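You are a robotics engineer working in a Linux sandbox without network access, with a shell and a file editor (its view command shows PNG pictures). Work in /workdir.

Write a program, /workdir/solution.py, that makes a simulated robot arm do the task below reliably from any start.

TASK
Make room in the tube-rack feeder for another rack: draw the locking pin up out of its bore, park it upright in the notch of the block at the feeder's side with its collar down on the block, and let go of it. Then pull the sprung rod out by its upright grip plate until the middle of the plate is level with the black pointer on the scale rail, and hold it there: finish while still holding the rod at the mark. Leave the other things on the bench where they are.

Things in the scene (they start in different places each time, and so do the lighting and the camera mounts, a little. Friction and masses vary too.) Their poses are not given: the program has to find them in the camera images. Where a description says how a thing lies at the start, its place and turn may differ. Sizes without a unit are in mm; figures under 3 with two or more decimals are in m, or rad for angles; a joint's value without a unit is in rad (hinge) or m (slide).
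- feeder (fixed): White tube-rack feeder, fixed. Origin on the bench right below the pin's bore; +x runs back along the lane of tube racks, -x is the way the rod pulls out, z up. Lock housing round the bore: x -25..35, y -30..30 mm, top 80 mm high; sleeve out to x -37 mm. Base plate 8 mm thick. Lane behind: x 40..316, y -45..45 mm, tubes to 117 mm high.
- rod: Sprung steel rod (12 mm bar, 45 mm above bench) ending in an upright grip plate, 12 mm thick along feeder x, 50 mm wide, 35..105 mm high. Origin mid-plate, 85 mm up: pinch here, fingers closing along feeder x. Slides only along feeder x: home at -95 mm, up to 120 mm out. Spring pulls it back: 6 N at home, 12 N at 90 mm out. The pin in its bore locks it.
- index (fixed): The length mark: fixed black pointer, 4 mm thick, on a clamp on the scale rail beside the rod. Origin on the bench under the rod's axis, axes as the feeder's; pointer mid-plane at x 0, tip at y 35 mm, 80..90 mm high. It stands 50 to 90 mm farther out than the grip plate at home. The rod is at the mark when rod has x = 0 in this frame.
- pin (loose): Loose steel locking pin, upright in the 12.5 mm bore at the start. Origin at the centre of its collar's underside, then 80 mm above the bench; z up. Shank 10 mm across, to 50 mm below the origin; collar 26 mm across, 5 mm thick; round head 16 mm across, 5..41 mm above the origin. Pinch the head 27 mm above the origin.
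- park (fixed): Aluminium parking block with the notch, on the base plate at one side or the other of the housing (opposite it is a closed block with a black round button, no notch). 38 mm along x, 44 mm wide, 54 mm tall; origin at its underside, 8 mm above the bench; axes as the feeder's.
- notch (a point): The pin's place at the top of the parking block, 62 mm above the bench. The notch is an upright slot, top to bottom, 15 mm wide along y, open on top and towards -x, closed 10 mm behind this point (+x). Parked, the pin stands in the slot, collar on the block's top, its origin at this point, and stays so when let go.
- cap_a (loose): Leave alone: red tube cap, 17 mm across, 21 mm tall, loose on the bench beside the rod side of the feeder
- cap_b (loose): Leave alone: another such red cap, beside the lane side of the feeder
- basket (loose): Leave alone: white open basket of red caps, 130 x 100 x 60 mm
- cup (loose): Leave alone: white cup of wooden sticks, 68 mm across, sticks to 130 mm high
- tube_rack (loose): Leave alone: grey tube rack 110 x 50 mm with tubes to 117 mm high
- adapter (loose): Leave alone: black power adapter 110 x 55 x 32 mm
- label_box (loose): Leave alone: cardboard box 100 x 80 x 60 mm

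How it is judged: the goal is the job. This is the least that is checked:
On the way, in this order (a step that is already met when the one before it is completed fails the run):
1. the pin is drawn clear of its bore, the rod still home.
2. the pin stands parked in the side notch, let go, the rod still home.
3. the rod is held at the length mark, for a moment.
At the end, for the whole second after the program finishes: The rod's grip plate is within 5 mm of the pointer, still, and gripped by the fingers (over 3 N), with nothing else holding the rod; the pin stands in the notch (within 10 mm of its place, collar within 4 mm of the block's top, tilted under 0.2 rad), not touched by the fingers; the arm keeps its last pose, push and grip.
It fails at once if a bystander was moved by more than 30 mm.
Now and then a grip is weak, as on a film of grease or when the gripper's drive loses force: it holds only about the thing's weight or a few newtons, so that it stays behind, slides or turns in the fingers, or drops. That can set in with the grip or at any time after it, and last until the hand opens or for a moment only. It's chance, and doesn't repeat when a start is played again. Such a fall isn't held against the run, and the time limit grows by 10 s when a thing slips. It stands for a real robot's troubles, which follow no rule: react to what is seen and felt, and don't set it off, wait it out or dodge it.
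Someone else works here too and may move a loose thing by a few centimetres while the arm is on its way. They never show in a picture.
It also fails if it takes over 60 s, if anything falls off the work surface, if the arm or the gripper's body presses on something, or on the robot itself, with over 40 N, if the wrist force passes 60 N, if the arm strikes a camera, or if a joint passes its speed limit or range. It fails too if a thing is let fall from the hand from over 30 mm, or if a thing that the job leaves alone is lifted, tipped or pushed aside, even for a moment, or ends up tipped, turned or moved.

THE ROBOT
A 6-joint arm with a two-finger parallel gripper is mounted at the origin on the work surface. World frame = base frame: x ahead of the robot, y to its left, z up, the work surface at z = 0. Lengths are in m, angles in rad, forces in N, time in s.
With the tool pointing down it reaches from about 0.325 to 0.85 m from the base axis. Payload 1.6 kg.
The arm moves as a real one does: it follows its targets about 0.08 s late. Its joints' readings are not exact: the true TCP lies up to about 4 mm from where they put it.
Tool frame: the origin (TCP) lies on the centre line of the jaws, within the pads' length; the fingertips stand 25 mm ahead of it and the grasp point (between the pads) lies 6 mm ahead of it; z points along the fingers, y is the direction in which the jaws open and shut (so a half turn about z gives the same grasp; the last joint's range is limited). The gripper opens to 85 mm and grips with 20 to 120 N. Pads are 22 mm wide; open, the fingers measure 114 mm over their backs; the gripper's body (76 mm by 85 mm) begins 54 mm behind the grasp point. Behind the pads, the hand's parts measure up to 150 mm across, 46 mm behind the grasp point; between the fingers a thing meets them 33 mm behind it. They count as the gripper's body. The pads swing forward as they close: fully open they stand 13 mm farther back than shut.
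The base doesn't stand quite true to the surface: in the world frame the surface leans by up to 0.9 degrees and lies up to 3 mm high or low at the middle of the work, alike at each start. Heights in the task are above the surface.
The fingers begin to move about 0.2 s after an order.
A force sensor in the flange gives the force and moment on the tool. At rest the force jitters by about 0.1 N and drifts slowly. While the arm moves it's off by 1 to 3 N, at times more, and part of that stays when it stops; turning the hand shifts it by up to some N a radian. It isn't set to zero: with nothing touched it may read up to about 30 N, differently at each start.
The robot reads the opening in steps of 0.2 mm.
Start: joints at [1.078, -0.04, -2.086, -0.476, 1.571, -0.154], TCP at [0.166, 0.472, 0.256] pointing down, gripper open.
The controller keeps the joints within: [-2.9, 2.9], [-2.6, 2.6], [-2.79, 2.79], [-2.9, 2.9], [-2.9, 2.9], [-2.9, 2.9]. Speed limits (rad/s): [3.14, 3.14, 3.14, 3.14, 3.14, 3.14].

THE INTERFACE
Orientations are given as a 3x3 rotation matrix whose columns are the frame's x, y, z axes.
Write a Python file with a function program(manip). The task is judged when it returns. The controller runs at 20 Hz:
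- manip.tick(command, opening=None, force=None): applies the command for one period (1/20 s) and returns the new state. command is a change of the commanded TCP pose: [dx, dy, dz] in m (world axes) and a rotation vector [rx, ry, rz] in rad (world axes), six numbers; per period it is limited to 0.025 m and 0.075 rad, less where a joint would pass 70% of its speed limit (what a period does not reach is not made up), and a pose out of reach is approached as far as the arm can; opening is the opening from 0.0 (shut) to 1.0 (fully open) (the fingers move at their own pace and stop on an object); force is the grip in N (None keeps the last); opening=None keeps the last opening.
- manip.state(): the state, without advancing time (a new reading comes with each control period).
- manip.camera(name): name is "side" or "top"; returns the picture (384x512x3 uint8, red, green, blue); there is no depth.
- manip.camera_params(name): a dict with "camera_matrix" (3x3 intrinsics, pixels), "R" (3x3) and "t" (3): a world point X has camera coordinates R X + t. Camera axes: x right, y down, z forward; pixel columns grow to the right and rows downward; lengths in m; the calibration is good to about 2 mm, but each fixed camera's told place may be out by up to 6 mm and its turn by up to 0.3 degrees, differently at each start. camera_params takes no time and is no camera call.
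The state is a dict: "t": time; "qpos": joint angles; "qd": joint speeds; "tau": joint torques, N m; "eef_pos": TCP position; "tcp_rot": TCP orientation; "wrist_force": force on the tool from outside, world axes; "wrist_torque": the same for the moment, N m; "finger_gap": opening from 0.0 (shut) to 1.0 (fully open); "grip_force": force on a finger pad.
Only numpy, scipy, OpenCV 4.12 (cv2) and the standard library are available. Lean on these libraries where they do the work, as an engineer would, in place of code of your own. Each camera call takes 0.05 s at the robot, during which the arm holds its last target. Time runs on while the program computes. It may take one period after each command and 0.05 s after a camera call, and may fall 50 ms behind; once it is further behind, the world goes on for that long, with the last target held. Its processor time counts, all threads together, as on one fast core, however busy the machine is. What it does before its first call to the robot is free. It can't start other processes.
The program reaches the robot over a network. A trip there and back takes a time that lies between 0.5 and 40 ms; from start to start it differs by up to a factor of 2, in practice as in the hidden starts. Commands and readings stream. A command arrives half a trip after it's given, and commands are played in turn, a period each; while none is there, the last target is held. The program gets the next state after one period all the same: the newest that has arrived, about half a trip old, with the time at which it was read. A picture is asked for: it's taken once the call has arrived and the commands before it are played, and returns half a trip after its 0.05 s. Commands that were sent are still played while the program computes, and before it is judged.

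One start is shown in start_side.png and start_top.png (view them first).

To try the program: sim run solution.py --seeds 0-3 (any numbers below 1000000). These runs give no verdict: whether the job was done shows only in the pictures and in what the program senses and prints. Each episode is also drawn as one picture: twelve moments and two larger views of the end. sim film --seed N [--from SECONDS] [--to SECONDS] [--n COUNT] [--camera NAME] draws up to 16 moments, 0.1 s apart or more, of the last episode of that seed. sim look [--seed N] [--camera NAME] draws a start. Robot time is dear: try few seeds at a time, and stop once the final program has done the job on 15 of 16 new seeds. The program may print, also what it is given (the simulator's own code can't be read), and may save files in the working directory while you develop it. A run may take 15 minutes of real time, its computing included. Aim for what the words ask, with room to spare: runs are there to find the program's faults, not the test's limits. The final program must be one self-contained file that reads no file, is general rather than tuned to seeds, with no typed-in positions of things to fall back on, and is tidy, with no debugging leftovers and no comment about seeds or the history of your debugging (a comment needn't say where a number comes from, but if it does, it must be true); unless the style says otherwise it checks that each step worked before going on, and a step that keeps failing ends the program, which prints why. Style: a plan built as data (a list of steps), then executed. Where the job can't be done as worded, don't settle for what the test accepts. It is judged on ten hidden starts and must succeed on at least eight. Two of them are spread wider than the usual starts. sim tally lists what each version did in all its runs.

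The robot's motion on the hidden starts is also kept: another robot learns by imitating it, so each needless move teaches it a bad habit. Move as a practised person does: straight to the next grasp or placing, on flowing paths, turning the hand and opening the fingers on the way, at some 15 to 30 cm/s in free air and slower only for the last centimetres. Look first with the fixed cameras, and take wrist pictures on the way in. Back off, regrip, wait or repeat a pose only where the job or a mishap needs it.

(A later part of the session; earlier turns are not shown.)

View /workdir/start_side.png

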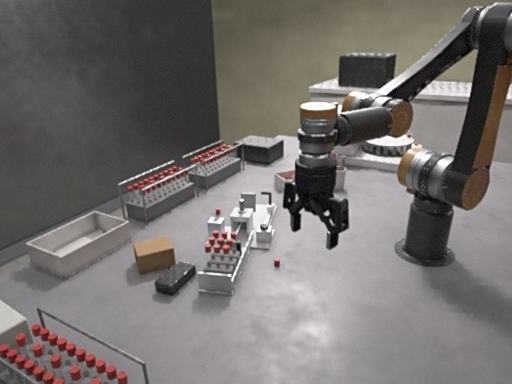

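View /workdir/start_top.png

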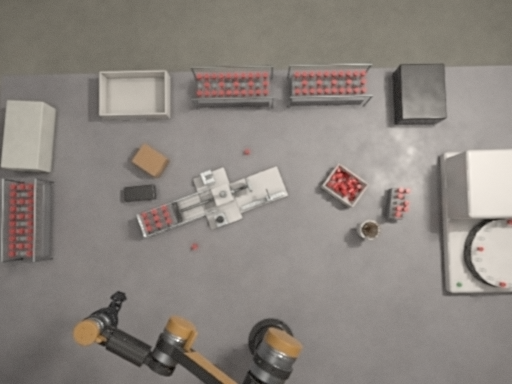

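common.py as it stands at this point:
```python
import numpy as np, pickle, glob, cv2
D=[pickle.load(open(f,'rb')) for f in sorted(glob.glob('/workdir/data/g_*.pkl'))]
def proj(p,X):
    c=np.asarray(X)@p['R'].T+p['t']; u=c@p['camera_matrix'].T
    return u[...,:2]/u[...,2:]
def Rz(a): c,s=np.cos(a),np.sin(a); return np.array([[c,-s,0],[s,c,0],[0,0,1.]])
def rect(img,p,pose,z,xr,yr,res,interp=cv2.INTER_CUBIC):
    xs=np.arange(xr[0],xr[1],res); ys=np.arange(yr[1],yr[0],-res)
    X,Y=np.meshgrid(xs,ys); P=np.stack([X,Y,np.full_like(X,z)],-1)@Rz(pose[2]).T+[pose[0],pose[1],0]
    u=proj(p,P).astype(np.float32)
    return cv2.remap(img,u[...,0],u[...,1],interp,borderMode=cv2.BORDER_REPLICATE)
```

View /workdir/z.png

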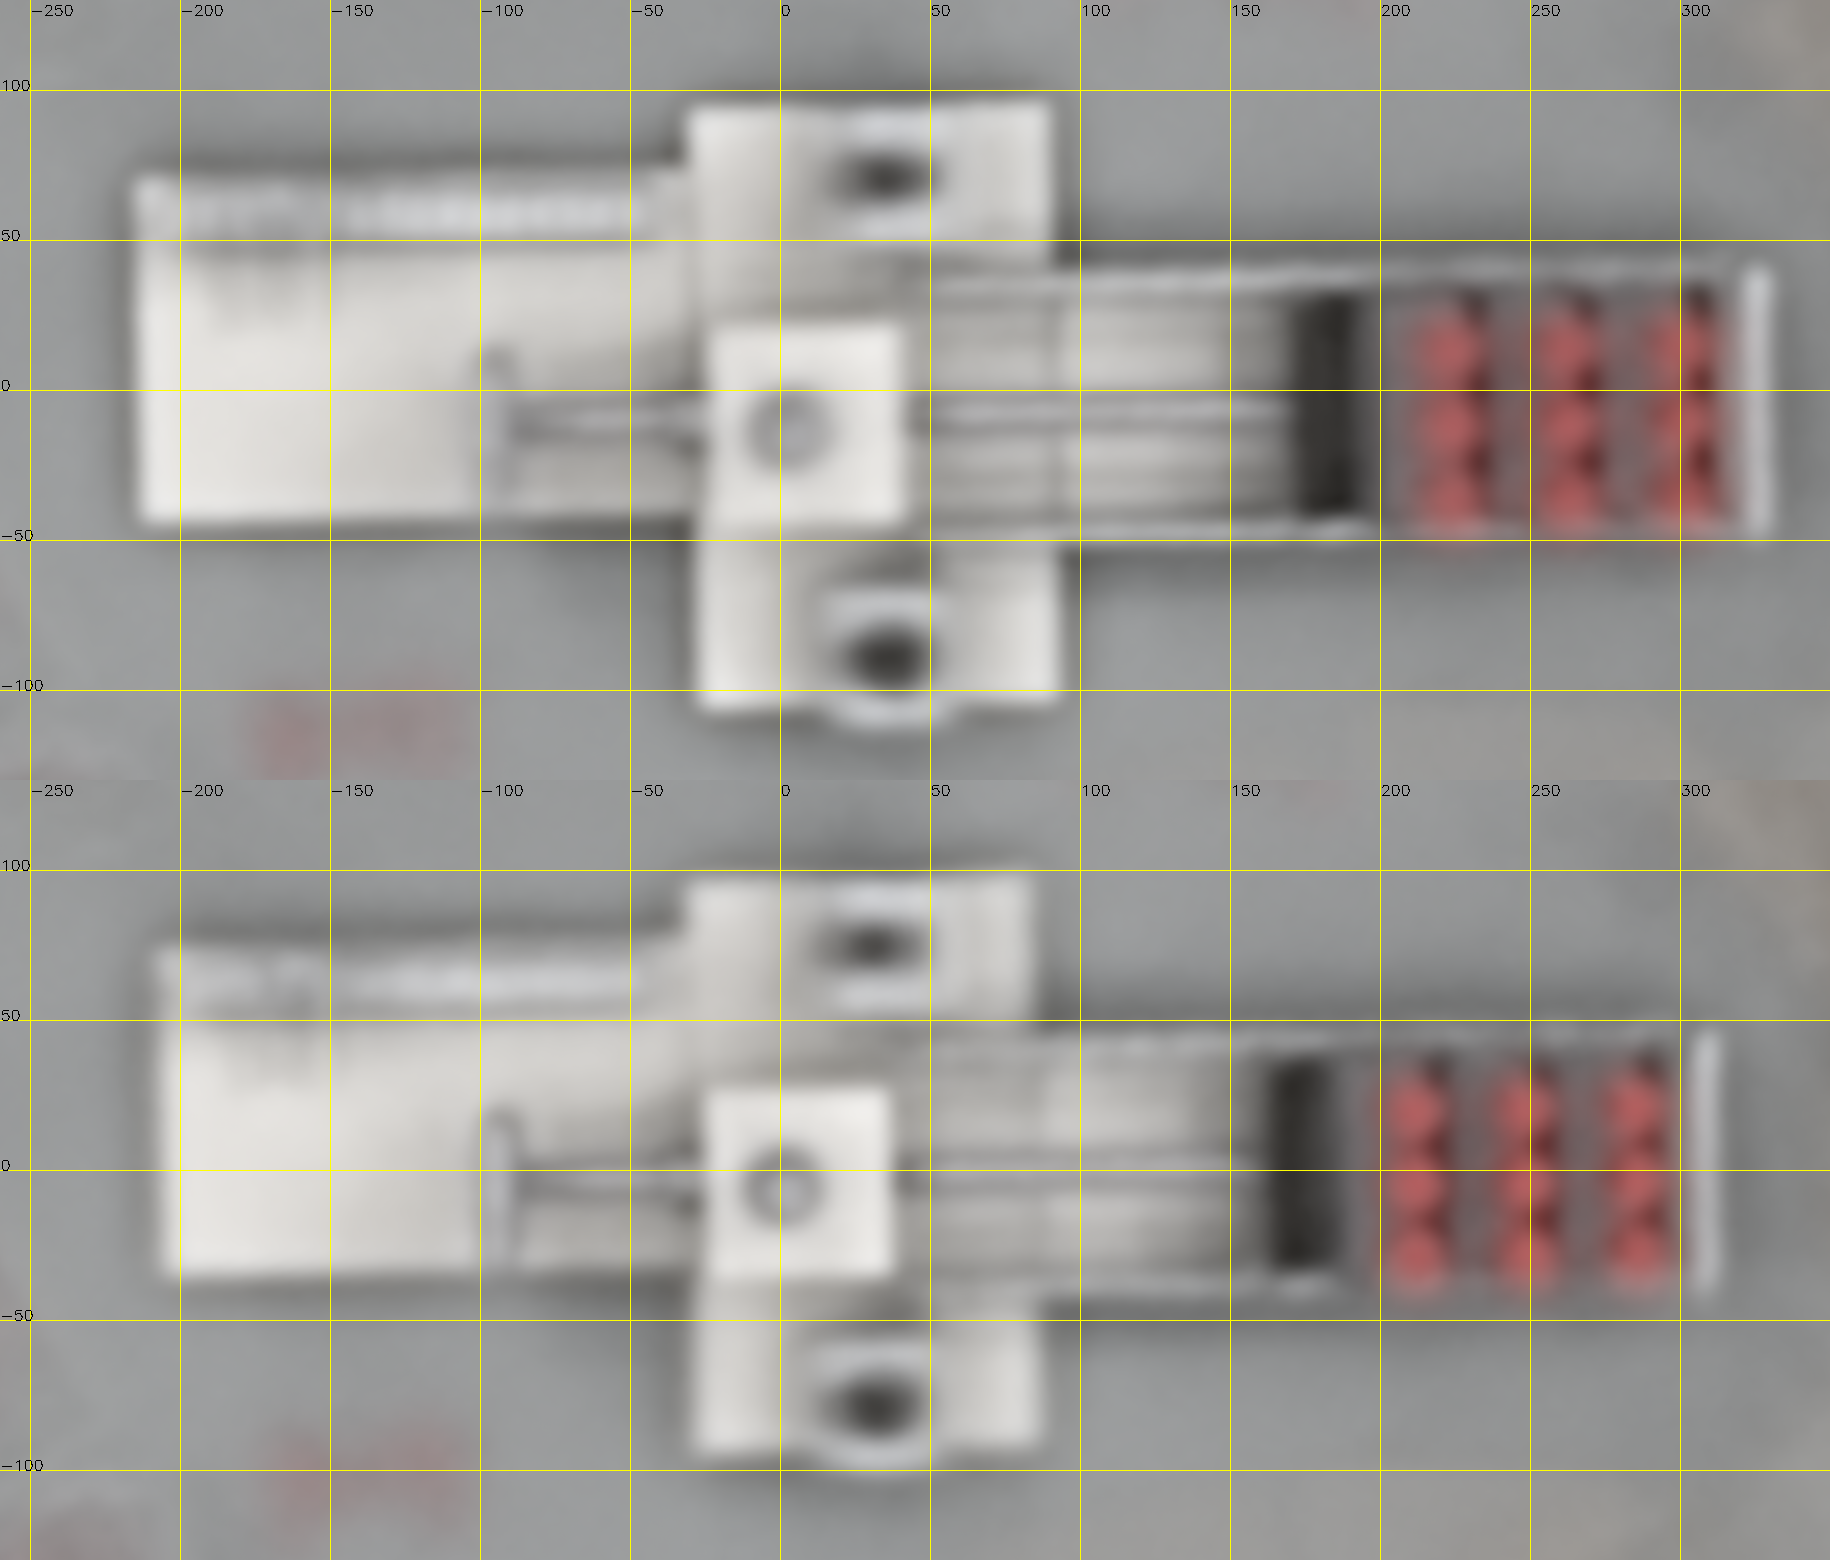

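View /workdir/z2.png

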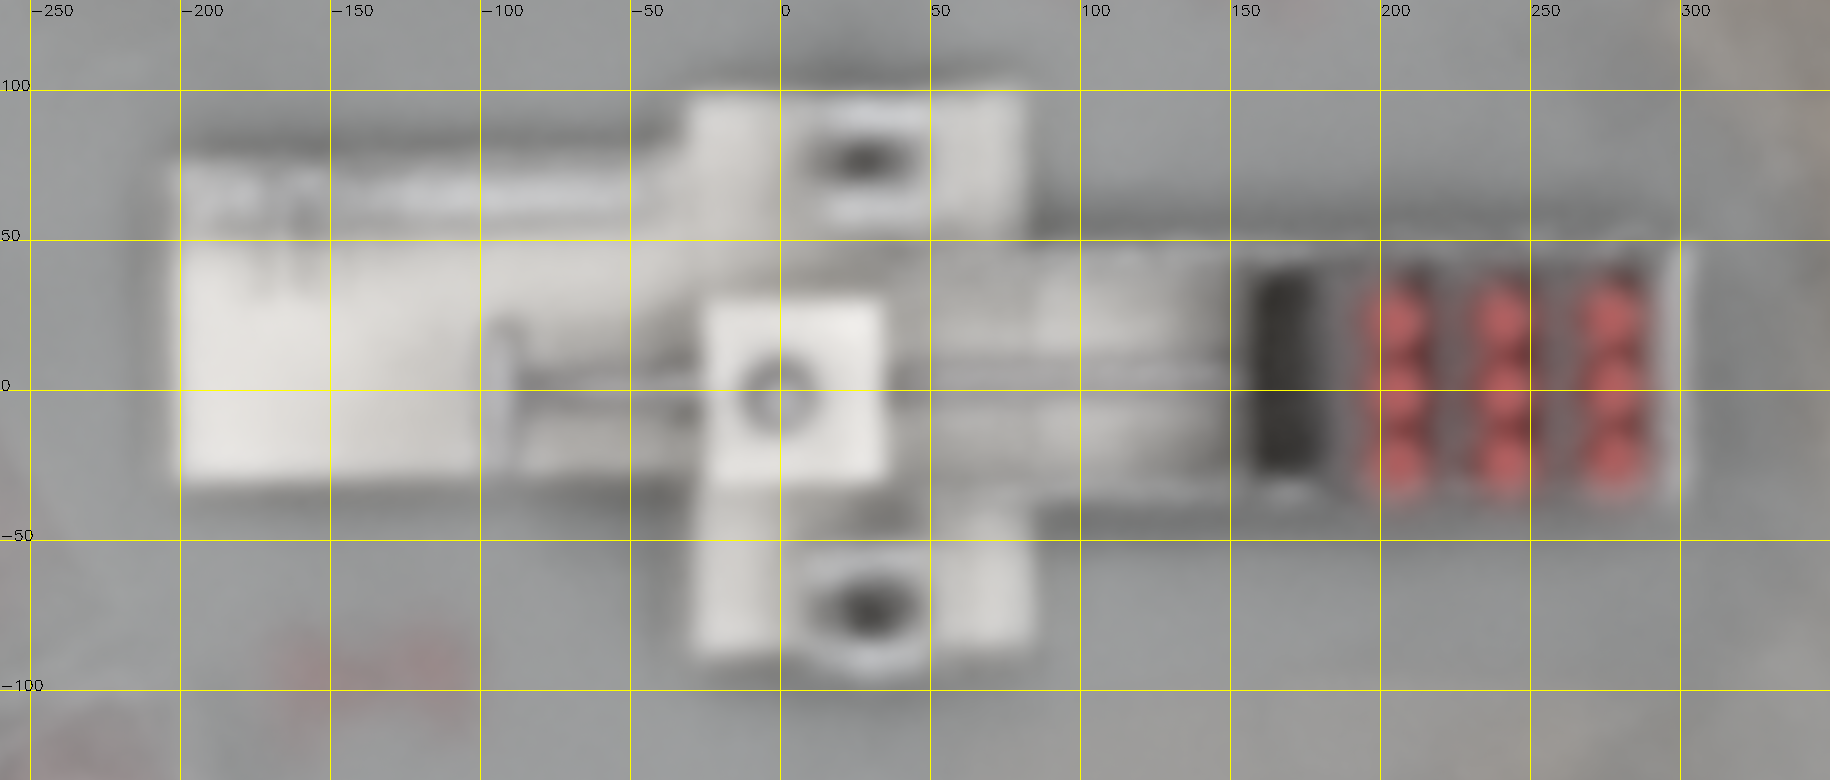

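```bash
cd /workdir; cat > vis.py <<'E'
import numpy as np, cv2
from scipy import ndimage, optimize
from common import *
MM=1e-3
def edge_points(segs,step=3):
    P,N=[],[]
    for (x0,y0,x1,y1,z,nx,ny) in segs:
        n=max(2,int(np.hypot(x1-x0,y1-y0)/step)); s=(np.arange(n)+.5)/n
        P.append(np.c_[x0+(x1-x0)*s,y0+(y1-y0)*s,np.full(n,z)]); N.append(np.tile([nx,ny,0.],(n,1)))
    return np.vstack(P)*MM,np.vstack(N)
SEG=[(-215,-35,-215,72,8,-1,0),(-210,-38,-40,-38,8,0,-1),(-30,-96,-30,-45,8,-1,0),(-30,84,-30,96,8,-1,0),
 (-26,-100,5,-100,8,0,-1),(62,-100,86,-100,8,0,-1),(-26,100,5,100,8,0,1),(62,100,86,100,8,0,1),
 (90,-96,90,-52,8,1,0),(90,52,90,96,8,1,0),
 (-25,-27,-25,27,80,-1,0),(35,-27,35,27,80,1,0),(-22,30,32,30,80,0,1),(-22,-30,32,-30,80,0,-1)]
def tow(pose,P): return P@Rz(pose[2]).T+[pose[0],pose[1],0]
class View:
    def __init__(s,ims,p):
        s.rgb=np.mean(ims,0).astype(np.float32); s.p=p
        s.log=np.log(s.rgb.mean(2)+8); s.c=ndimage.spline_filter(s.log)
    def at(s,X):
        u=proj(s.p,X); return ndimage.map_coordinates(s.c,[u[...,1],u[...,0]],prefilter=False,mode='nearest')
def contrast(v,pose,P,N,w): return v.at(tow(pose,P-N*w))-v.at(tow(pose,P+N*w))
res=.006
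def tmpl(a):
    T=np.zeros((112,112),np.float32); Rr=T.copy()
    def box(T,x0,x1,y0,y1,v):
        P=np.array([[x0,y0],[x1,y0],[x1,y1],[x0,y1]])@Rz(a)[:2,:2].T/res*MM
        cv2.fillPoly(T,[np.int32(np.c_[56+P[:,0],56-P[:,1]]*16)],v,shift=4)
    box(T,-215,-30,-38,75,1);box(T,-30,90,-100,100,1);box(T,90,165,-45,45,.7);box(T,170,305,-38,38,-.7)
    box(Rr,205,305,-35,35,1)
    return T,Rr
ANG=np.radians(np.arange(0,360,4.)); TM=[tmpl(a) for a in ANG]
def coarse(v):
    im=rect(v.rgb,v.p,(0,0,0),.008,(-.05,1.2),(-.85,.85),res,cv2.INTER_LINEAR)
    g=np.log(im.mean(2)+8); g=np.clip(g-cv2.blur(g,(45,45)),-.15,.15)
    r=np.clip((im[...,0]-im[...,1]-abs(im[...,1]-im[...,2])*2)/(im.mean(2)+8)-.1,0,.2)
    best=[]
    for a,(T,Rr) in zip(ANG,TM):
        s=cv2.matchTemplate(g,T-T.mean(),cv2.TM_CCORR)/abs(T).sum()/.15*np.minimum(cv2.matchTemplate(r,Rr,cv2.TM_CCORR)/Rr.sum()/.06,1)
        _,m,_,l=cv2.minMaxLoc(s); best.append((m,-.05+(l[0]+56)*res,.85-(l[1]+56)*res,a))
    b=max(best); return np.array(b[1:]),b[0],max(x[0] for x in best if np.cos(x[3]-b[3])<.9)
def refine(v,pose,seg=SEG):
    P,N=edge_points(seg)
    for w in (8,4,2):
        f=lambda q:-np.tanh(contrast(v,pose+q*[MM,MM,.008],P,N,w*MM)/.3).mean()
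        r=optimize.minimize(f,np.zeros(3),method='Nelder-Mead',options=dict(initial_simplex=np.vstack([np.zeros(3),np.eye(3)*w/2]),xatol=.05,fatol=1e-4))
        pose=pose+r.x*[MM,MM,.008]
    return pose,-r.fun
if __name__=='__main__':
    import time
    poses=[];E=[]
    for d in D:
        t=time.process_time(); v=View(d['top'],d['top_p']); c,m,m2=coarse(v); t1=time.process_time(); p,s=refine(v,c); poses.append(p)
        print(p.round(4),((p-c)*[1e3,1e3,57]).round(1),round(m,2),round(m2,2),round(s,2),round(t1-t,2),round(time.process_time()-t1,2))
        e=[]
        for sg in SEG:
            P,N=edge_points([sg]); o=np.arange(-4,4,.1)
            e.append(o[np.argmax([contrast(v,p,P+N*k*MM,N,2*MM).mean() for k in o])])
        E.append(e)
    for sg,m,s in zip(SEG,np.median(E,0),np.std(E,0)): print(sg,m.round(2),s.round(2))
    np.save('poses1.npy',poses)
E
python3 vis.py
```

```text
[0.5412 0.1371 1.9041] [-2.8  1.1  1.1] 0.57 0.39 0.59 0.12 0.01
[ 0.7919 -0.4226  1.3117] [-10.1 -18.6  11.1] 0.48 0.41 0.11 0.12 0.02
[0.7907 0.3493 4.04  ] [-5.3  9.3  3.5] 0.39 0.39 0.05 0.12 0.02
[ 0.7591 -0.1897  4.5552] [ 29.1 -31.7   5. ] 0.45 0.43 0.04 0.12 0.02
[ 0.7951 -0.4221  1.2807] [ 5.1 -6.1  9.3] 0.52 0.5 0.09 0.12 0.02
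[ 0.7756 -0.3951  1.1709] [-8.4  2.9  3.1] 0.48 0.38 0.08 0.12 0.01
[0.7853 0.4384 3.205 ] [  1.3  20.4 -16.3] 0.42 0.42 0.08 0.12 0.02
[ 0.7898 -0.4202  1.3237] [-12.2 -16.2  11.8] 0.45 0.45 0.1 0.12 0.02
[ 0.8031 -0.3582  2.9153] [ 1.1 -2.2 -1. ] 0.61 0.59 0.08 0.12 0.02
[ 0.7949 -0.3706  2.8871] [-7.1 15.4 -6.5] 0.53 0.49 0.06 0.12 0.02
[0.5759 0.0016 1.2581] [ 1.9 -2.4  0.1] 0.47 0.43 0.55 0.12 0.01
[ 0.8055 -0.4221  1.1954] [ 9.5 -6.1  4.5] 0.57 0.48 0.1 0.12 0.02
[ 0.8017 -0.3655  1.2595] [11.7  2.5 12.1] 0.58 0.47 0.12 0.12 0.02
[ 0.8057 -0.3974  1.1687] [3.7 0.6 2.9] 0.44 0.35 0.08 0.11 0.02
[0.6055 0.0337 1.1802] [-4.5 -0.3 -0.4] 0.5 0.38 0.5 0.12 0.01
[ 0.6497 -0.4309  3.5568] [3.7 3.1 3.8] 0.53 0.43 0.14 0.11 0.02
[ 0.8126 -0.3952  1.1976] [22.6 -9.2  8.6] 0.55 0.52 0.11 0.11 0.01
[ 0.8067 -0.4116  1.2343] [ 10.7 -13.6   6.7] 0.41 0.37 0.1 0.12 0.01
[ 0.7799 -0.4188  1.3094] [-10.1  -2.8  14.9] 0.55 0.52 0.11 0.11 0.02
[0.5293 0.0236 1.2085] [-2.7  1.6  1.2] 0.45 0.41 0.59 0.11 0.01
[ 0.7614 -0.3905  0.8487] [  7.4 -10.5   4.6] 0.65 0.59 0.08 0.11 0.01
[ 0.7752 -0.4111  0.9826] [-2.8 -7.1  0.3] 0.51 0.47 0.12 0.11 0.01
[ 0.6872 -0.4107  0.5335] [-0.8 -0.7 -1.4] 0.49 0.44 0.09 0.11 0.02
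[ 0.753  -0.4221  3.4146] [23.  -6.1  3.6] 0.52 0.42 0.08 0.11 0.02
(-215, -35, -215, 72, 8, -1, 0) 0.6 2.39
(-210, -38, -40, -38, 8, 0, -1) -0.45 1.76
(-30, -96, -30, -45, 8, -1, 0) -0.05 2.31
(-30, 84, -30, 96, 8, -1, 0) 1.25 1.99
(-26, -100, 5, -100, 8, 0, -1) 0.9 2.35
(62, -100, 86, -100, 8, 0, -1) 0.5 2.4
(-26, 100, 5, 100, 8, 0, 1) 0.65 2.32
(62, 100, 86, 100, 8, 0, 1) 0.2 2.37
(90, -96, 90, -52, 8, 1, 0) 0.4 2.33
(90, 52, 90, 96, 8, 1, 0) 0.2 2.22
(-25, -27, -25, 27, 80, -1, 0) 0.75 1.94
(35, -27, 35, 27, 80, 1, 0) 0.75 2.41
(-22, 30, 32, 30, 80, 0, 1) -0.35 2.4
(-22, -30, 32, -30, 80, 0, -1) 1.9 2.44
```

```bash
cd /workdir; python3 - <<'E'
s=open('vis.py').read()
a=s.index('res=.006'); b=s.index('def refine')
s=s[:a]+'''res=.005; H=66
def tmpl(a):
    T=np.zeros((2*H+1,2*H+1,3),np.float32)
    P,N=edge_points(SEG,5); P=P@Rz(a).T/res; N=N@Rz(a).T
    np.add.at(T[...,:2],(np.rint(H-P[:,1]).astype(int),np.rint(H+P[:,0]).astype(int)),N[:,:2]*[-1,1]/len(P))
    C=np.array([[x,y,0] for x in (218,256,294) for y in(-25,0,25)])*MM@Rz(a).T/res
    T[np.rint(H-C[:,1]).astype(int),np.rint(H+C[:,0]).astype(int),2]=.3/9
    return T
ANG=np.radians(np.arange(0,360,3.)); TM=[tmpl(a) for a in ANG]
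def coarse(v):
    im=rect(v.rgb,v.p,(0,0,0),.008,(-.05,1.2),(-.85,.85),res,cv2.INTER_LINEAR)
    g=cv2.GaussianBlur(np.log(im.mean(2)+8),(0,0),1)
    G=np.dstack([cv2.Sobel(g,-1,1,0),cv2.Sobel(g,-1,0,1)]); G/=np.linalg.norm(G,axis=2,keepdims=True)+.15
    r=np.clip((im[...,0]-im[...,1]-abs(im[...,1]-im[...,2])*2)/(im.mean(2)+8)*4-.3,0,1)
    F=np.dstack([G,cv2.dilate(r,np.ones((3,3)))])
    best=[]
    for a,T in zip(ANG,TM):
        _,m,_,l=cv2.minMaxLoc(cv2.matchTemplate(F,T,cv2.TM_CCORR)); best.append((m,-.05+(l[0]+H)*res,.85-(l[1]+H)*res,a))
    b=max(best); return np.array(b[1:]),b[0],max(x[0] for x in best if np.cos(x[3]-b[3])<.9)
'''+s[b:]
s=s.replace('(8,4,2)','(4,2)')
open('vis.py','w').write(s)
E
python3 vis.py
```

```text
[0.5412 0.1371 1.9041] [-3.8 -2.9  1.1] 1.08 0.58 0.59 0.72 0.01
[ 0.5064 -0.0065  1.1522] [-3.6 -1.5  0. ] 1.03 0.51 0.55 0.71 0.01
[ 0.5381 -0.0656  1.2142] [-1.9  4.4  0.6] 0.98 0.51 0.54 0.69 0.01
[0.4876 0.083  1.6076] [-2.4 -2.  -0.9] 1.07 0.58 0.53 0.71 0.01
[0.5547 0.002  1.1981] [-0.3  2.  -0.4] 0.97 0.55 0.47 0.73 0.01
[0.5765 0.1726 1.3674] [-3.5 -2.4  0.3] 0.97 0.52 0.53 0.76 0.01
[0.5154 0.0896 1.443 ] [-4.6 -0.4  1.7] 1.0 0.5 0.45 0.75 0.01
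[0.6024 0.103  1.7596] [-2.6 -2.   1.8] 0.92 0.54 0.46 0.73 0.01
[0.552  0.2049 1.7674] [-3.  -5.1  2.3] 1.01 0.59 0.53 0.76 0.01
[ 0.6096 -0.0295  1.3236] [-5.4  0.5  0.8] 1.03 0.66 0.53 0.75 0.01
[0.5759 0.0016 1.2581] [-4.1  1.6  3.1] 1.03 0.58 0.55 0.75 0.01
[ 0.5785 -0.0774  1.1657] [-1.5  2.6  0.8] 0.96 0.53 0.48 0.73 0.01
[0.4866 0.1953 1.2831] [-3.4 -4.7 -1.5] 0.96 0.51 0.51 0.74 0.01
[0.5301 0.0618 1.3482] [ 0.1 -3.2 -0.8] 0.83 0.46 0.4 0.75 0.01
[0.6055 0.0337 1.1802] [-4.5 -1.3  1.6] 1.01 0.49 0.5 0.76 0.01
[0.5322 0.1249 1.835 ] [-2.8 -0.1  0.1] 1.04 0.6 0.53 0.74 0.01
[ 0.5409 -0.0282  1.4171] [-4.1  1.8  0.2] 0.96 0.56 0.44 0.75 0.01
[0.5947 0.0786 1.4344] [-5.3 -1.4  1.2] 0.98 0.57 0.48 0.74 0.01
[ 0.5704 -0.0846  1.5589] [ 0.4  5.4 -0.7] 0.95 0.59 0.47 0.75 0.01
[0.5293 0.0235 1.2083] [-0.7 -1.5  0.2] 1.07 0.51 0.59 0.74 0.01
[0.6234 0.0735 1.1941] [-6.6 -1.5  2.4] 0.94 0.49 0.47 0.72 0.01
[0.6281 0.0067 1.211 ] [-6.9  1.7  0.4] 0.87 0.53 0.48 0.74 0.01
[0.5296 0.0711 1.6637] [-5.4  1.1  2.3] 1.06 0.57 0.56 0.74 0.01
[0.5681 0.1611 1.2275] [-1.9 -3.9  1.3] 1.01 0.49 0.51 0.74 0.01
(-215, -35, -215, 72, 8, -1, 0) 0.55 0.41
(-210, -38, -40, -38, 8, 0, -1) -0.5 0.13
(-30, -96, -30, -45, 8, -1, 0) 0.1 0.39
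(-30, 84, -30, 96, 8, -1, 0) 1.6 0.27
(-26, -100, 5, -100, 8, 0, -1) 2.05 0.34
(62, -100, 86, -100, 8, 0, -1) 0.9 0.65
(-26, 100, 5, 100, 8, 0, 1) -0.75 0.5
(62, 100, 86, 100, 8, 0, 1) 0.1 0.52
(90, -96, 90, -52, 8, 1, 0) 1.4 0.43
(90, 52, 90, 96, 8, 1, 0) 0.05 0.54
(-25, -27, -25, 27, 80, -1, 0) 1.55 0.73
(35, -27, 35, 27, 80, 1, 0) 1.2 0.48
(-22, 30, 32, 30, 80, 0, 1) 2.05 1.1
(-22, -30, 32, -30, 80, 0, -1) 1.7 0.46
```

```bash
cd /workdir; cat > geo2.py <<'E'
import vis
from vis import *
poses=np.load('poses1.npy')
V=[View(d['top'],d['top_p']) for d in D]
for v in V:
    g=v.rgb.mean(2); v.c=ndimage.spline_filter(g/np.median(g))
SEG=[list(map(float,s)) for s in SEG]
SEG[1:2]=[[-210,-38,-130,-38,8,0,-1],[-120,-38,-40,-38,8,0,-1]]
for it in range(3):
    E=[];C=[]
    for i,v in enumerate(V):
        poses[i],_=refine(v,poses[i],SEG); p=poses[i]; e=[]
        for sg in SEG:
            P,N=edge_points([sg]); o=np.arange(-4,4,.1)
            e.append(o[np.argmax([contrast(v,p,P+N*k*MM,N,2*MM).mean() for k in o])])
        E.append(e)
        im=rect(v.rgb,v.p,p,.115,(.18,.30),(-.05,.05),.001); r=np.clip(im[...,0]-im[...,1]-25,0,None)
        X,Y=np.meshgrid(np.arange(r.shape[1])+180,50-np.arange(r.shape[0])); C.append([(r*X).sum()/r.sum(),(r*Y).sum()/r.sum()])
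    m=np.median(E,0); print('caps',np.mean(C,0),np.std(C,0))
    for sg,k in zip(SEG,m):
        sg[0]+=k*sg[5];sg[2]+=k*sg[5];sg[1]+=k*sg[6];sg[3]+=k*sg[6]
for sg,s in zip(SEG,np.std(E,0)): print(np.round(sg,1),s.round(2))
np.save('poses2.npy',poses)
T=[np.hstack([rect(v.rgb,v.p,p,.062,(-.01,.07),(s*.078-.035,s*.078+.035),.00035)[...,::-1] for s in (1,-1)]) for v,p in zip(V,poses)]
for t in T:
    t[100,::4]=(0,255,255); t[::4,114]=(0,255,255); t[::4,114+229]=(0,255,255)
cv2.imwrite('z2.png',np.clip(np.vstack([np.hstack(T[i:i+4]) for i in range(0,24,4)]),0,255).astype(np.uint8))
E
python3 geo2.py
```

View /workdir/z2.png

```text
caps [241.02956211   2.66143993] [2.13942616 1.19582994]
caps [241.0148582    2.45392174] [2.14654455 1.33727143]
caps [240.98814015   2.27110076] [2.14630342 1.35226119]
[-215.4  -35.  -215.4   72.     8.    -1.     0. ] 0.36
[-210.   -37.7 -130.   -37.7    8.     0.    -1. ] 0.18
[-120.  -37.  -40.  -37.    8.    0.   -1.] 0.18
[-29.7 -96.  -29.7 -45.    8.   -1.    0. ] 0.34
[-31.2  84.  -31.2  96.    8.   -1.    0. ] 0.19
[ -26.  -101.9    5.  -101.9    8.     0.    -1. ] 0.32
[  62.  -100.8   86.  -100.8    8.     0.    -1. ] 0.65
[-26.   98.8   5.   98.8   8.    0.    1. ] 0.44
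[62.  99.6 86.  99.6  8.   0.   1. ] 0.5
[ 90.9 -96.   90.9 -52.    8.    1.    0. ] 0.34
[89.6 52.  89.6 96.   8.   1.   0. ] 0.47
[-26.3 -27.  -26.3  27.   80.   -1.    0. ] 0.81
[ 35.9 -27.   35.9  27.   80.    1.    0. ] 0.47
[-22.   31.5  32.   31.5  80.    0.    1. ] 1.03
[-22.  -31.6  32.  -31.6  80.    0.   -1. ] 0.45
```

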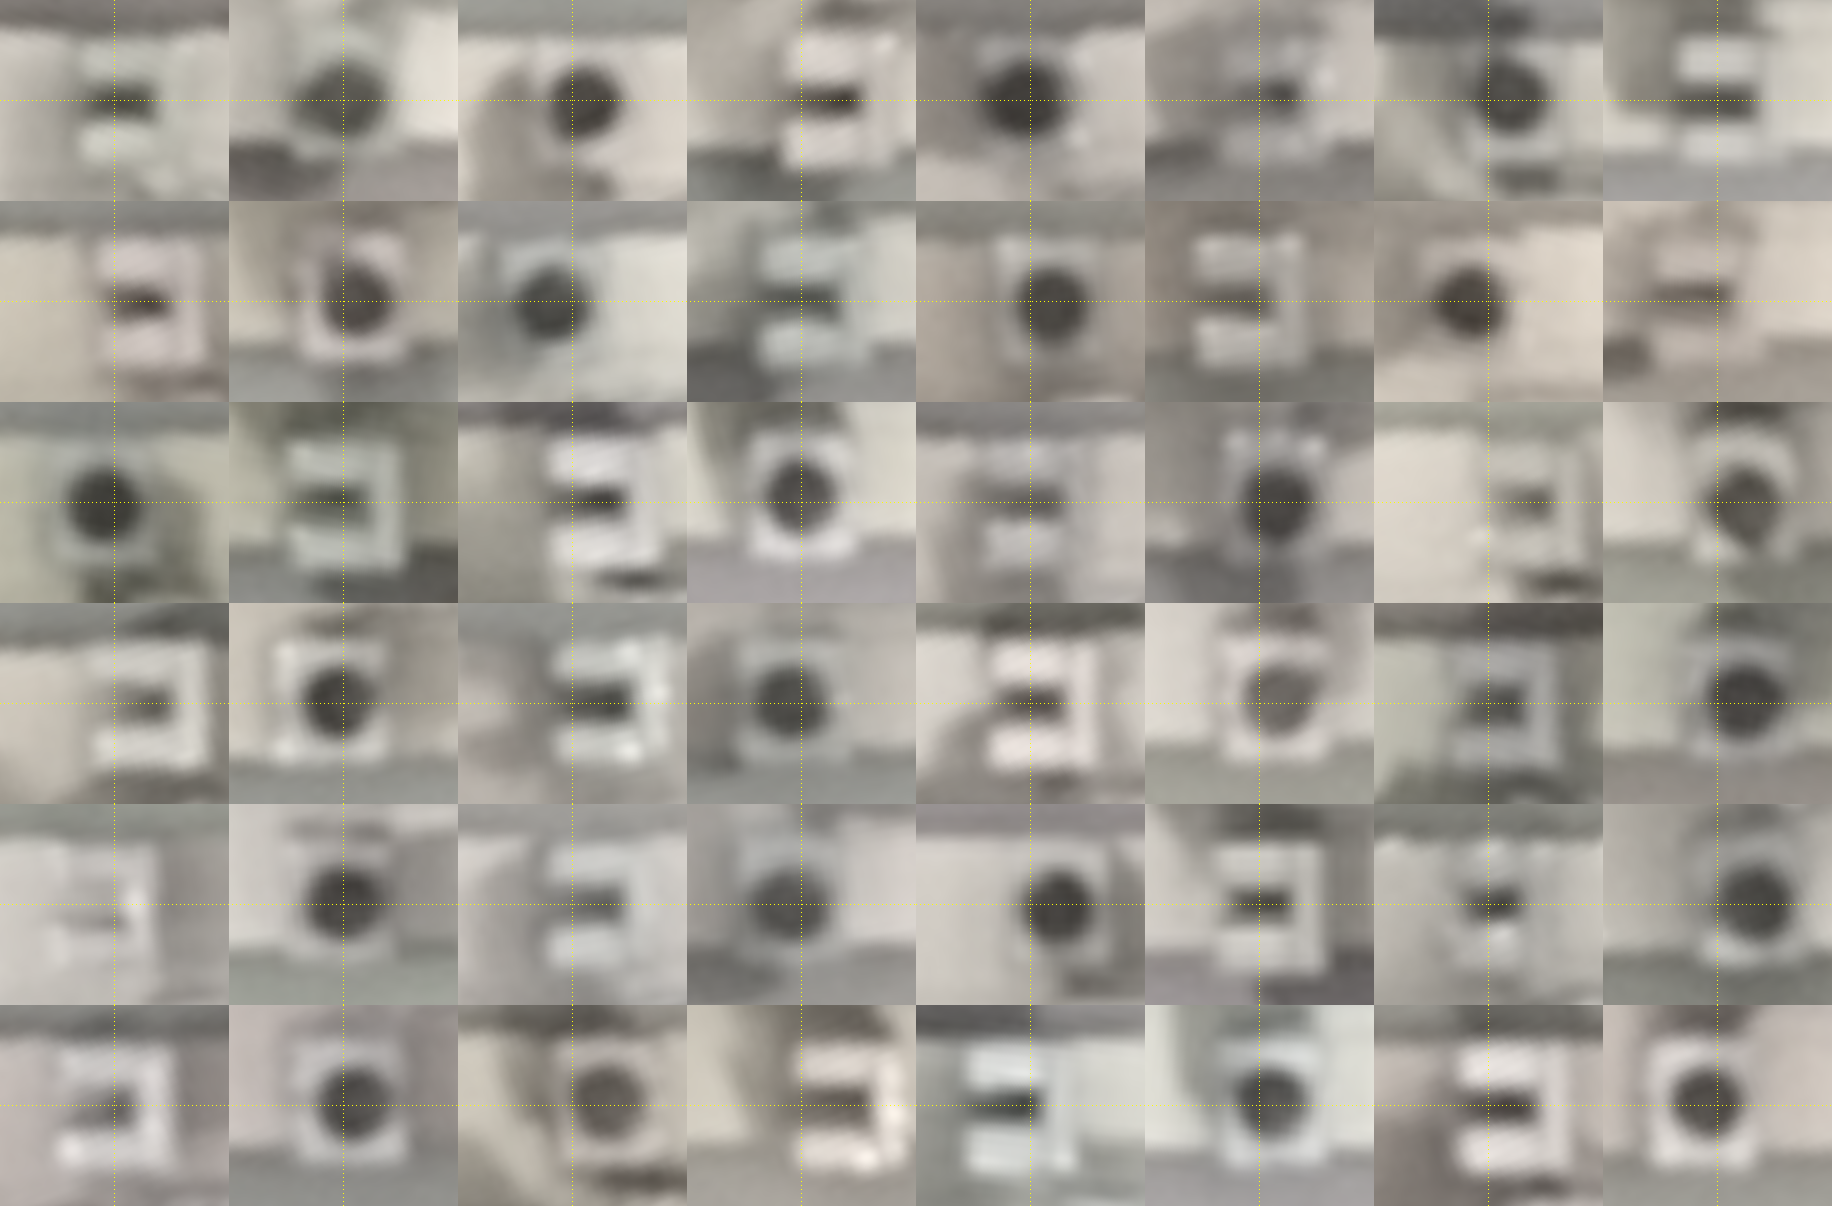

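```bash
cd /workdir; cat > v2.py <<'E'
from vis import *
SEG=[(-215.3,-33,-215.3,72,8,-1,0),(-210,-36,-40,-36,8,0,-1),(-30.3,-96,-30.3,-45,8,-1,0),(-30.3,84,-30.3,96,8,-1,0),
 (-26,-100.3,5,-100.3,8,0,-1),(62,-100.3,86,-100.3,8,0,-1),(-26,100.3,5,100.3,8,0,1),(62,100.3,86,100.3,8,0,1),
 (90.3,-96,90.3,-52,8,1,0),(90.3,52,90.3,96,8,1,0),
 (-26,-27,-26,27,80,-1,0),(36,-27,36,27,80,1,0),(-22,31.3,32,31.3,80,0,1),(-22,-31.3,32,-31.3,80,0,-1)]
poses=np.load('poses2.npy')
V=[View(d['top'],d['top_p']) for d in D]
SLOT=edge_points([(-14,7.5,8,7.5,62,0,-1),(-14,-7.5,8,-7.5,62,0,1)],2)
END=edge_points([(9.5,-5,9.5,5,62,-1,0)],1)
OUT=edge_points([(-19,9,-19,20,62,-1,0),(-19,-9,-19,-20,62,-1,0),(19,-20,19,20,62,1,0)],2)
SIDE=edge_points([(-17,22,17,22,62,0,1),(-17,-22,17,-22,62,0,-1)],2)
T=[];rows=[]
for i,v in enumerate(V):
    g=v.rgb.mean(2); v.c=ndimage.spline_filter(g/np.median(g))
    poses[i],_=refine(v,poses[i],SEG); p=poses[i]
    b=View(D[i]['top'],v.p); b.c=ndimage.spline_filter(cv2.GaussianBlur((v.rgb[...,2]-v.rgb[...,0])/g,(0,0),.6))
    a=np.arange(24)*np.pi/12; N=np.c_[np.cos(a),np.sin(a),0*a]; P=N*.0125+[0,0,.068]
    xs=np.arange(10,52,.5); ys=np.arange(-5,5.1,.5)
    bs=[]
    for s in (1,-1):
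        G=np.stack(np.meshgrid(xs,s*78+ys,0,indexing='ij'),-1).reshape(-1,1,3)*MM
        c=-contrast(v,p,G+P,N,3*MM); sc=np.quantile(c,.25,axis=1); bs.append((sc.max(),G[np.argmax(c.mean(1)),0]*1e3))
    s=-1 if bs[0][0]>bs[1][0] else 1
    G=np.stack(np.meshgrid(xs,s*78+ys,0,indexing='ij'),-1).reshape(-1,1,3)*MM
    k=lambda vv,E,w=2.5:contrast(vv,p,G+E[0],E[1],w*MM)
    sat=lambda c:np.tanh(c/.2)
    terms=[sat(k(v,SLOT)).mean(1),sat(k(v,END)).mean(1),sat(abs(k(v,OUT))).mean(1),sat(k(b,OUT,4)*5).mean(1),sat(abs(k(v,SIDE))).mean(1)]
    tot=terms[0]+.7*terms[1]+terms[2]+terms[3]+terms[4]; n=G[np.argmax(tot),0]
    # pointer
    px=np.arange(-205,-125,.25); Q=np.stack(np.meshgrid(px,np.arange(38,56,2.),86,indexing='ij'),-1)[:,:,0]*MM
    L=lambda dx:v.at(tow(p,Q+[dx*MM,0,0])); l,c,r=L(-5),L(0),L(5)
    sc=((l+r)/2-c).mean(1)/((l+r)/2).mean(1); j=np.argmax(sc); sec=sc[abs(px-px[j])>6].max()
    print(i,s,round(bs[0][0],2),round(bs[1][0],2),'btn',bs[(s+1)//2][1][:2],'notch',(n*1e3)[:2].round(1),[float(G[np.argmax(t),0,0].round(4)*1e3) for t in terms[:4]],round(tot.max(),2),'ptr',px[j],sc[j].round(2),sec.round(2))
    rows.append((s,n[1]*1e3,bs[(s+1)//2][1][1]))
    t=rect(v.rgb,v.p,p,.062,(-.01,.07),(s*.078-.035,s*.078+.035),.00035)[...,::-1].copy()
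    U=np.array([[-19,22],[19,22],[19,-22],[-19,-22],[-19,-7.5],[10,-7.5],[10,7.5],[-19,7.5]])*MM+n[:2]
    cv2.polylines(t,[np.int32(np.c_[(U[:,0]+.01)/.00035,(s*.078+.035-U[:,1])/.00035])],True,(0,255,255))
    t2=rect(v.rgb,v.p,p,.086,(-.205,-.125),(.015,.085),.00035)[:200,:229,::-1].copy(); t2[150:,int((px[j]+205)/.35)]=(0,255,255)
    T.append(np.hstack([t[:200],t2]))
np.save('poses3.npy',poses)
rows=np.array(rows)
for s in(1,-1): print(rows[rows[:,0]==s].mean(0),rows[rows[:,0]==s].std(0))
cv2.imwrite('z2.png',np.clip(np.vstack([np.hstack(T[i:i+4]) for i in range(0,24,4)]),0,255).astype(np.uint8))
E
python3 v2.py
```

View /workdir/z2.png

```text
0 1 0.19 0.35 btn [ 30.5 -76.5] notch [37. 78.] [35.0, 35.0, 29.5, 37.5] 2.78 ptr -173.0 0.18 0.01
1 -1 0.49 0.16 btn [34.5 77.5] notch [ 43.  -77.5] [40.5, 41.0, 44.0, 42.5] 3.25 ptr -154.5 0.19 0.04
2 -1 0.4 0.15 btn [29.5 79. ] notch [ 35.5 -78.5] [35.5, 34.5, 32.0, 36.0] 2.92 ptr -162.25 0.17 0.16
3 -1 0.34 0.18 btn [38. 79.] notch [ 35.5 -78.5] [32.5, 34.0, 28.0, 35.5] 3.08 ptr -181.25 0.18 0.02
4 1 0.17 0.41 btn [ 34.  -76.5] notch [42.5 78. ] [41.0, 40.5, 43.0, 43.5] 3.47 ptr -159.75 0.24 0.01
5 -1 0.41 0.14 btn [23.  77.5] notch [ 34.5 -77.5] [32.5, 34.0, 35.5, 33.5] 3.43 ptr -183.5 0.18 0.01
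6 -1 0.39 0.11 btn [37.5 77.5] notch [ 26. -77.] [24.0, 25.0, 26.0, 26.5] 3.71 ptr -145.5 0.19 0.01
7 -1 0.42 0.15 btn [24.5 78.5] notch [ 26. -78.] [24.0, 26.0, 26.0, 27.5] 2.64 ptr -156.75 0.18 0.01
8 -1 0.45 0.24 btn [26.  77.5] notch [ 30. -78.] [28.0, 29.5, 30.5, 31.0] 4.06 ptr -148.5 0.21 0.04
9 1 0.15 0.5 btn [ 29.5 -74.5] notch [41. 78.] [39.0, 40.0, 41.5, 41.0] 3.6 ptr -173.75 0.2 0.01
10 1 0.13 0.36 btn [ 35.5 -77. ] notch [34.5 78.5] [31.5, 33.0, 35.5, 33.0] 3.15 ptr -165.5 0.19 0.03
11 1 0.16 0.34 btn [ 39. -77.] notch [44.  77.5] [45.0, 43.5, 44.0, 45.0] 2.95 ptr -179.25 0.24 0.07
12 1 0.18 0.49 btn [ 26.5 -76.5] notch [43. 78.] [42.0, 41.5, 43.0, 44.0] 3.89 ptr -170.5 0.17 0.01
13 1 0.26 0.4 btn [ 25.5 -76.5] notch [44.5 79. ] [42.0, 42.0, 45.0, 44.0] 3.73 ptr -183.5 0.17 0.01
14 1 0.25 0.42 btn [ 36. -75.] notch [35. 78.] [33.5, 33.5, 35.0, 35.0] 3.73 ptr -162.25 0.15 0.01
15 1 0.25 0.44 btn [ 38.5 -76. ] notch [35. 78.] [35.5, 33.5, 33.5, 37.0] 3.77 ptr -158.75 0.2 0.01
16 1 0.11 0.42 btn [ 29.  -76.5] notch [25.  77.5] [24.0, 24.5, 26.0, 26.5] 2.62 ptr -159.5 0.19 0.02
17 1 0.15 0.31 btn [ 26. -77.] notch [40. 78.] [39.0, 39.5, 32.0, 40.0] 3.0 ptr -177.0 0.18 0.01
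18 -1 0.45 0.19 btn [40. 78.] notch [ 33.  -78.5] [32.5, 31.5, 33.0, 33.0] 3.75 ptr -169.5 0.21 0.09
19 1 0.14 0.36 btn [ 42.5 -77. ] notch [34.5 78.5] [35.0, 32.5, 20.0, 36.5] 2.74 ptr -146.0 0.23 0.02
20 1 0.21 0.5 btn [ 32.5 -76. ] notch [30.5 78. ] [29.5, 28.5, 31.0, 32.0] 3.88 ptr -172.25 0.18 0.01
21 -1 0.39 0.29 btn [42.5 80. ] notch [ 46.  -78.5] [44.0, 45.0, 46.0, 46.5] 3.78 ptr -161.25 0.18 0.03
22 1 0.16 0.48 btn [ 33.5 -76. ] notch [26.  77.5] [25.0, 25.5, 26.0, 26.0] 3.54 ptr -167.25 0.2 0.02
23 1 0.2 0.56 btn [ 25. -76.] notch [39.  77.5] [37.0, 38.5, 39.0, 39.5] 4.01 ptr -159.25 0.16 0.01
[  1.          78.         -76.26666667] [0.         0.40824829 0.70395707]
[ -1.         -78.          78.27777778] [0.         0.52704628 0.85346064]
```

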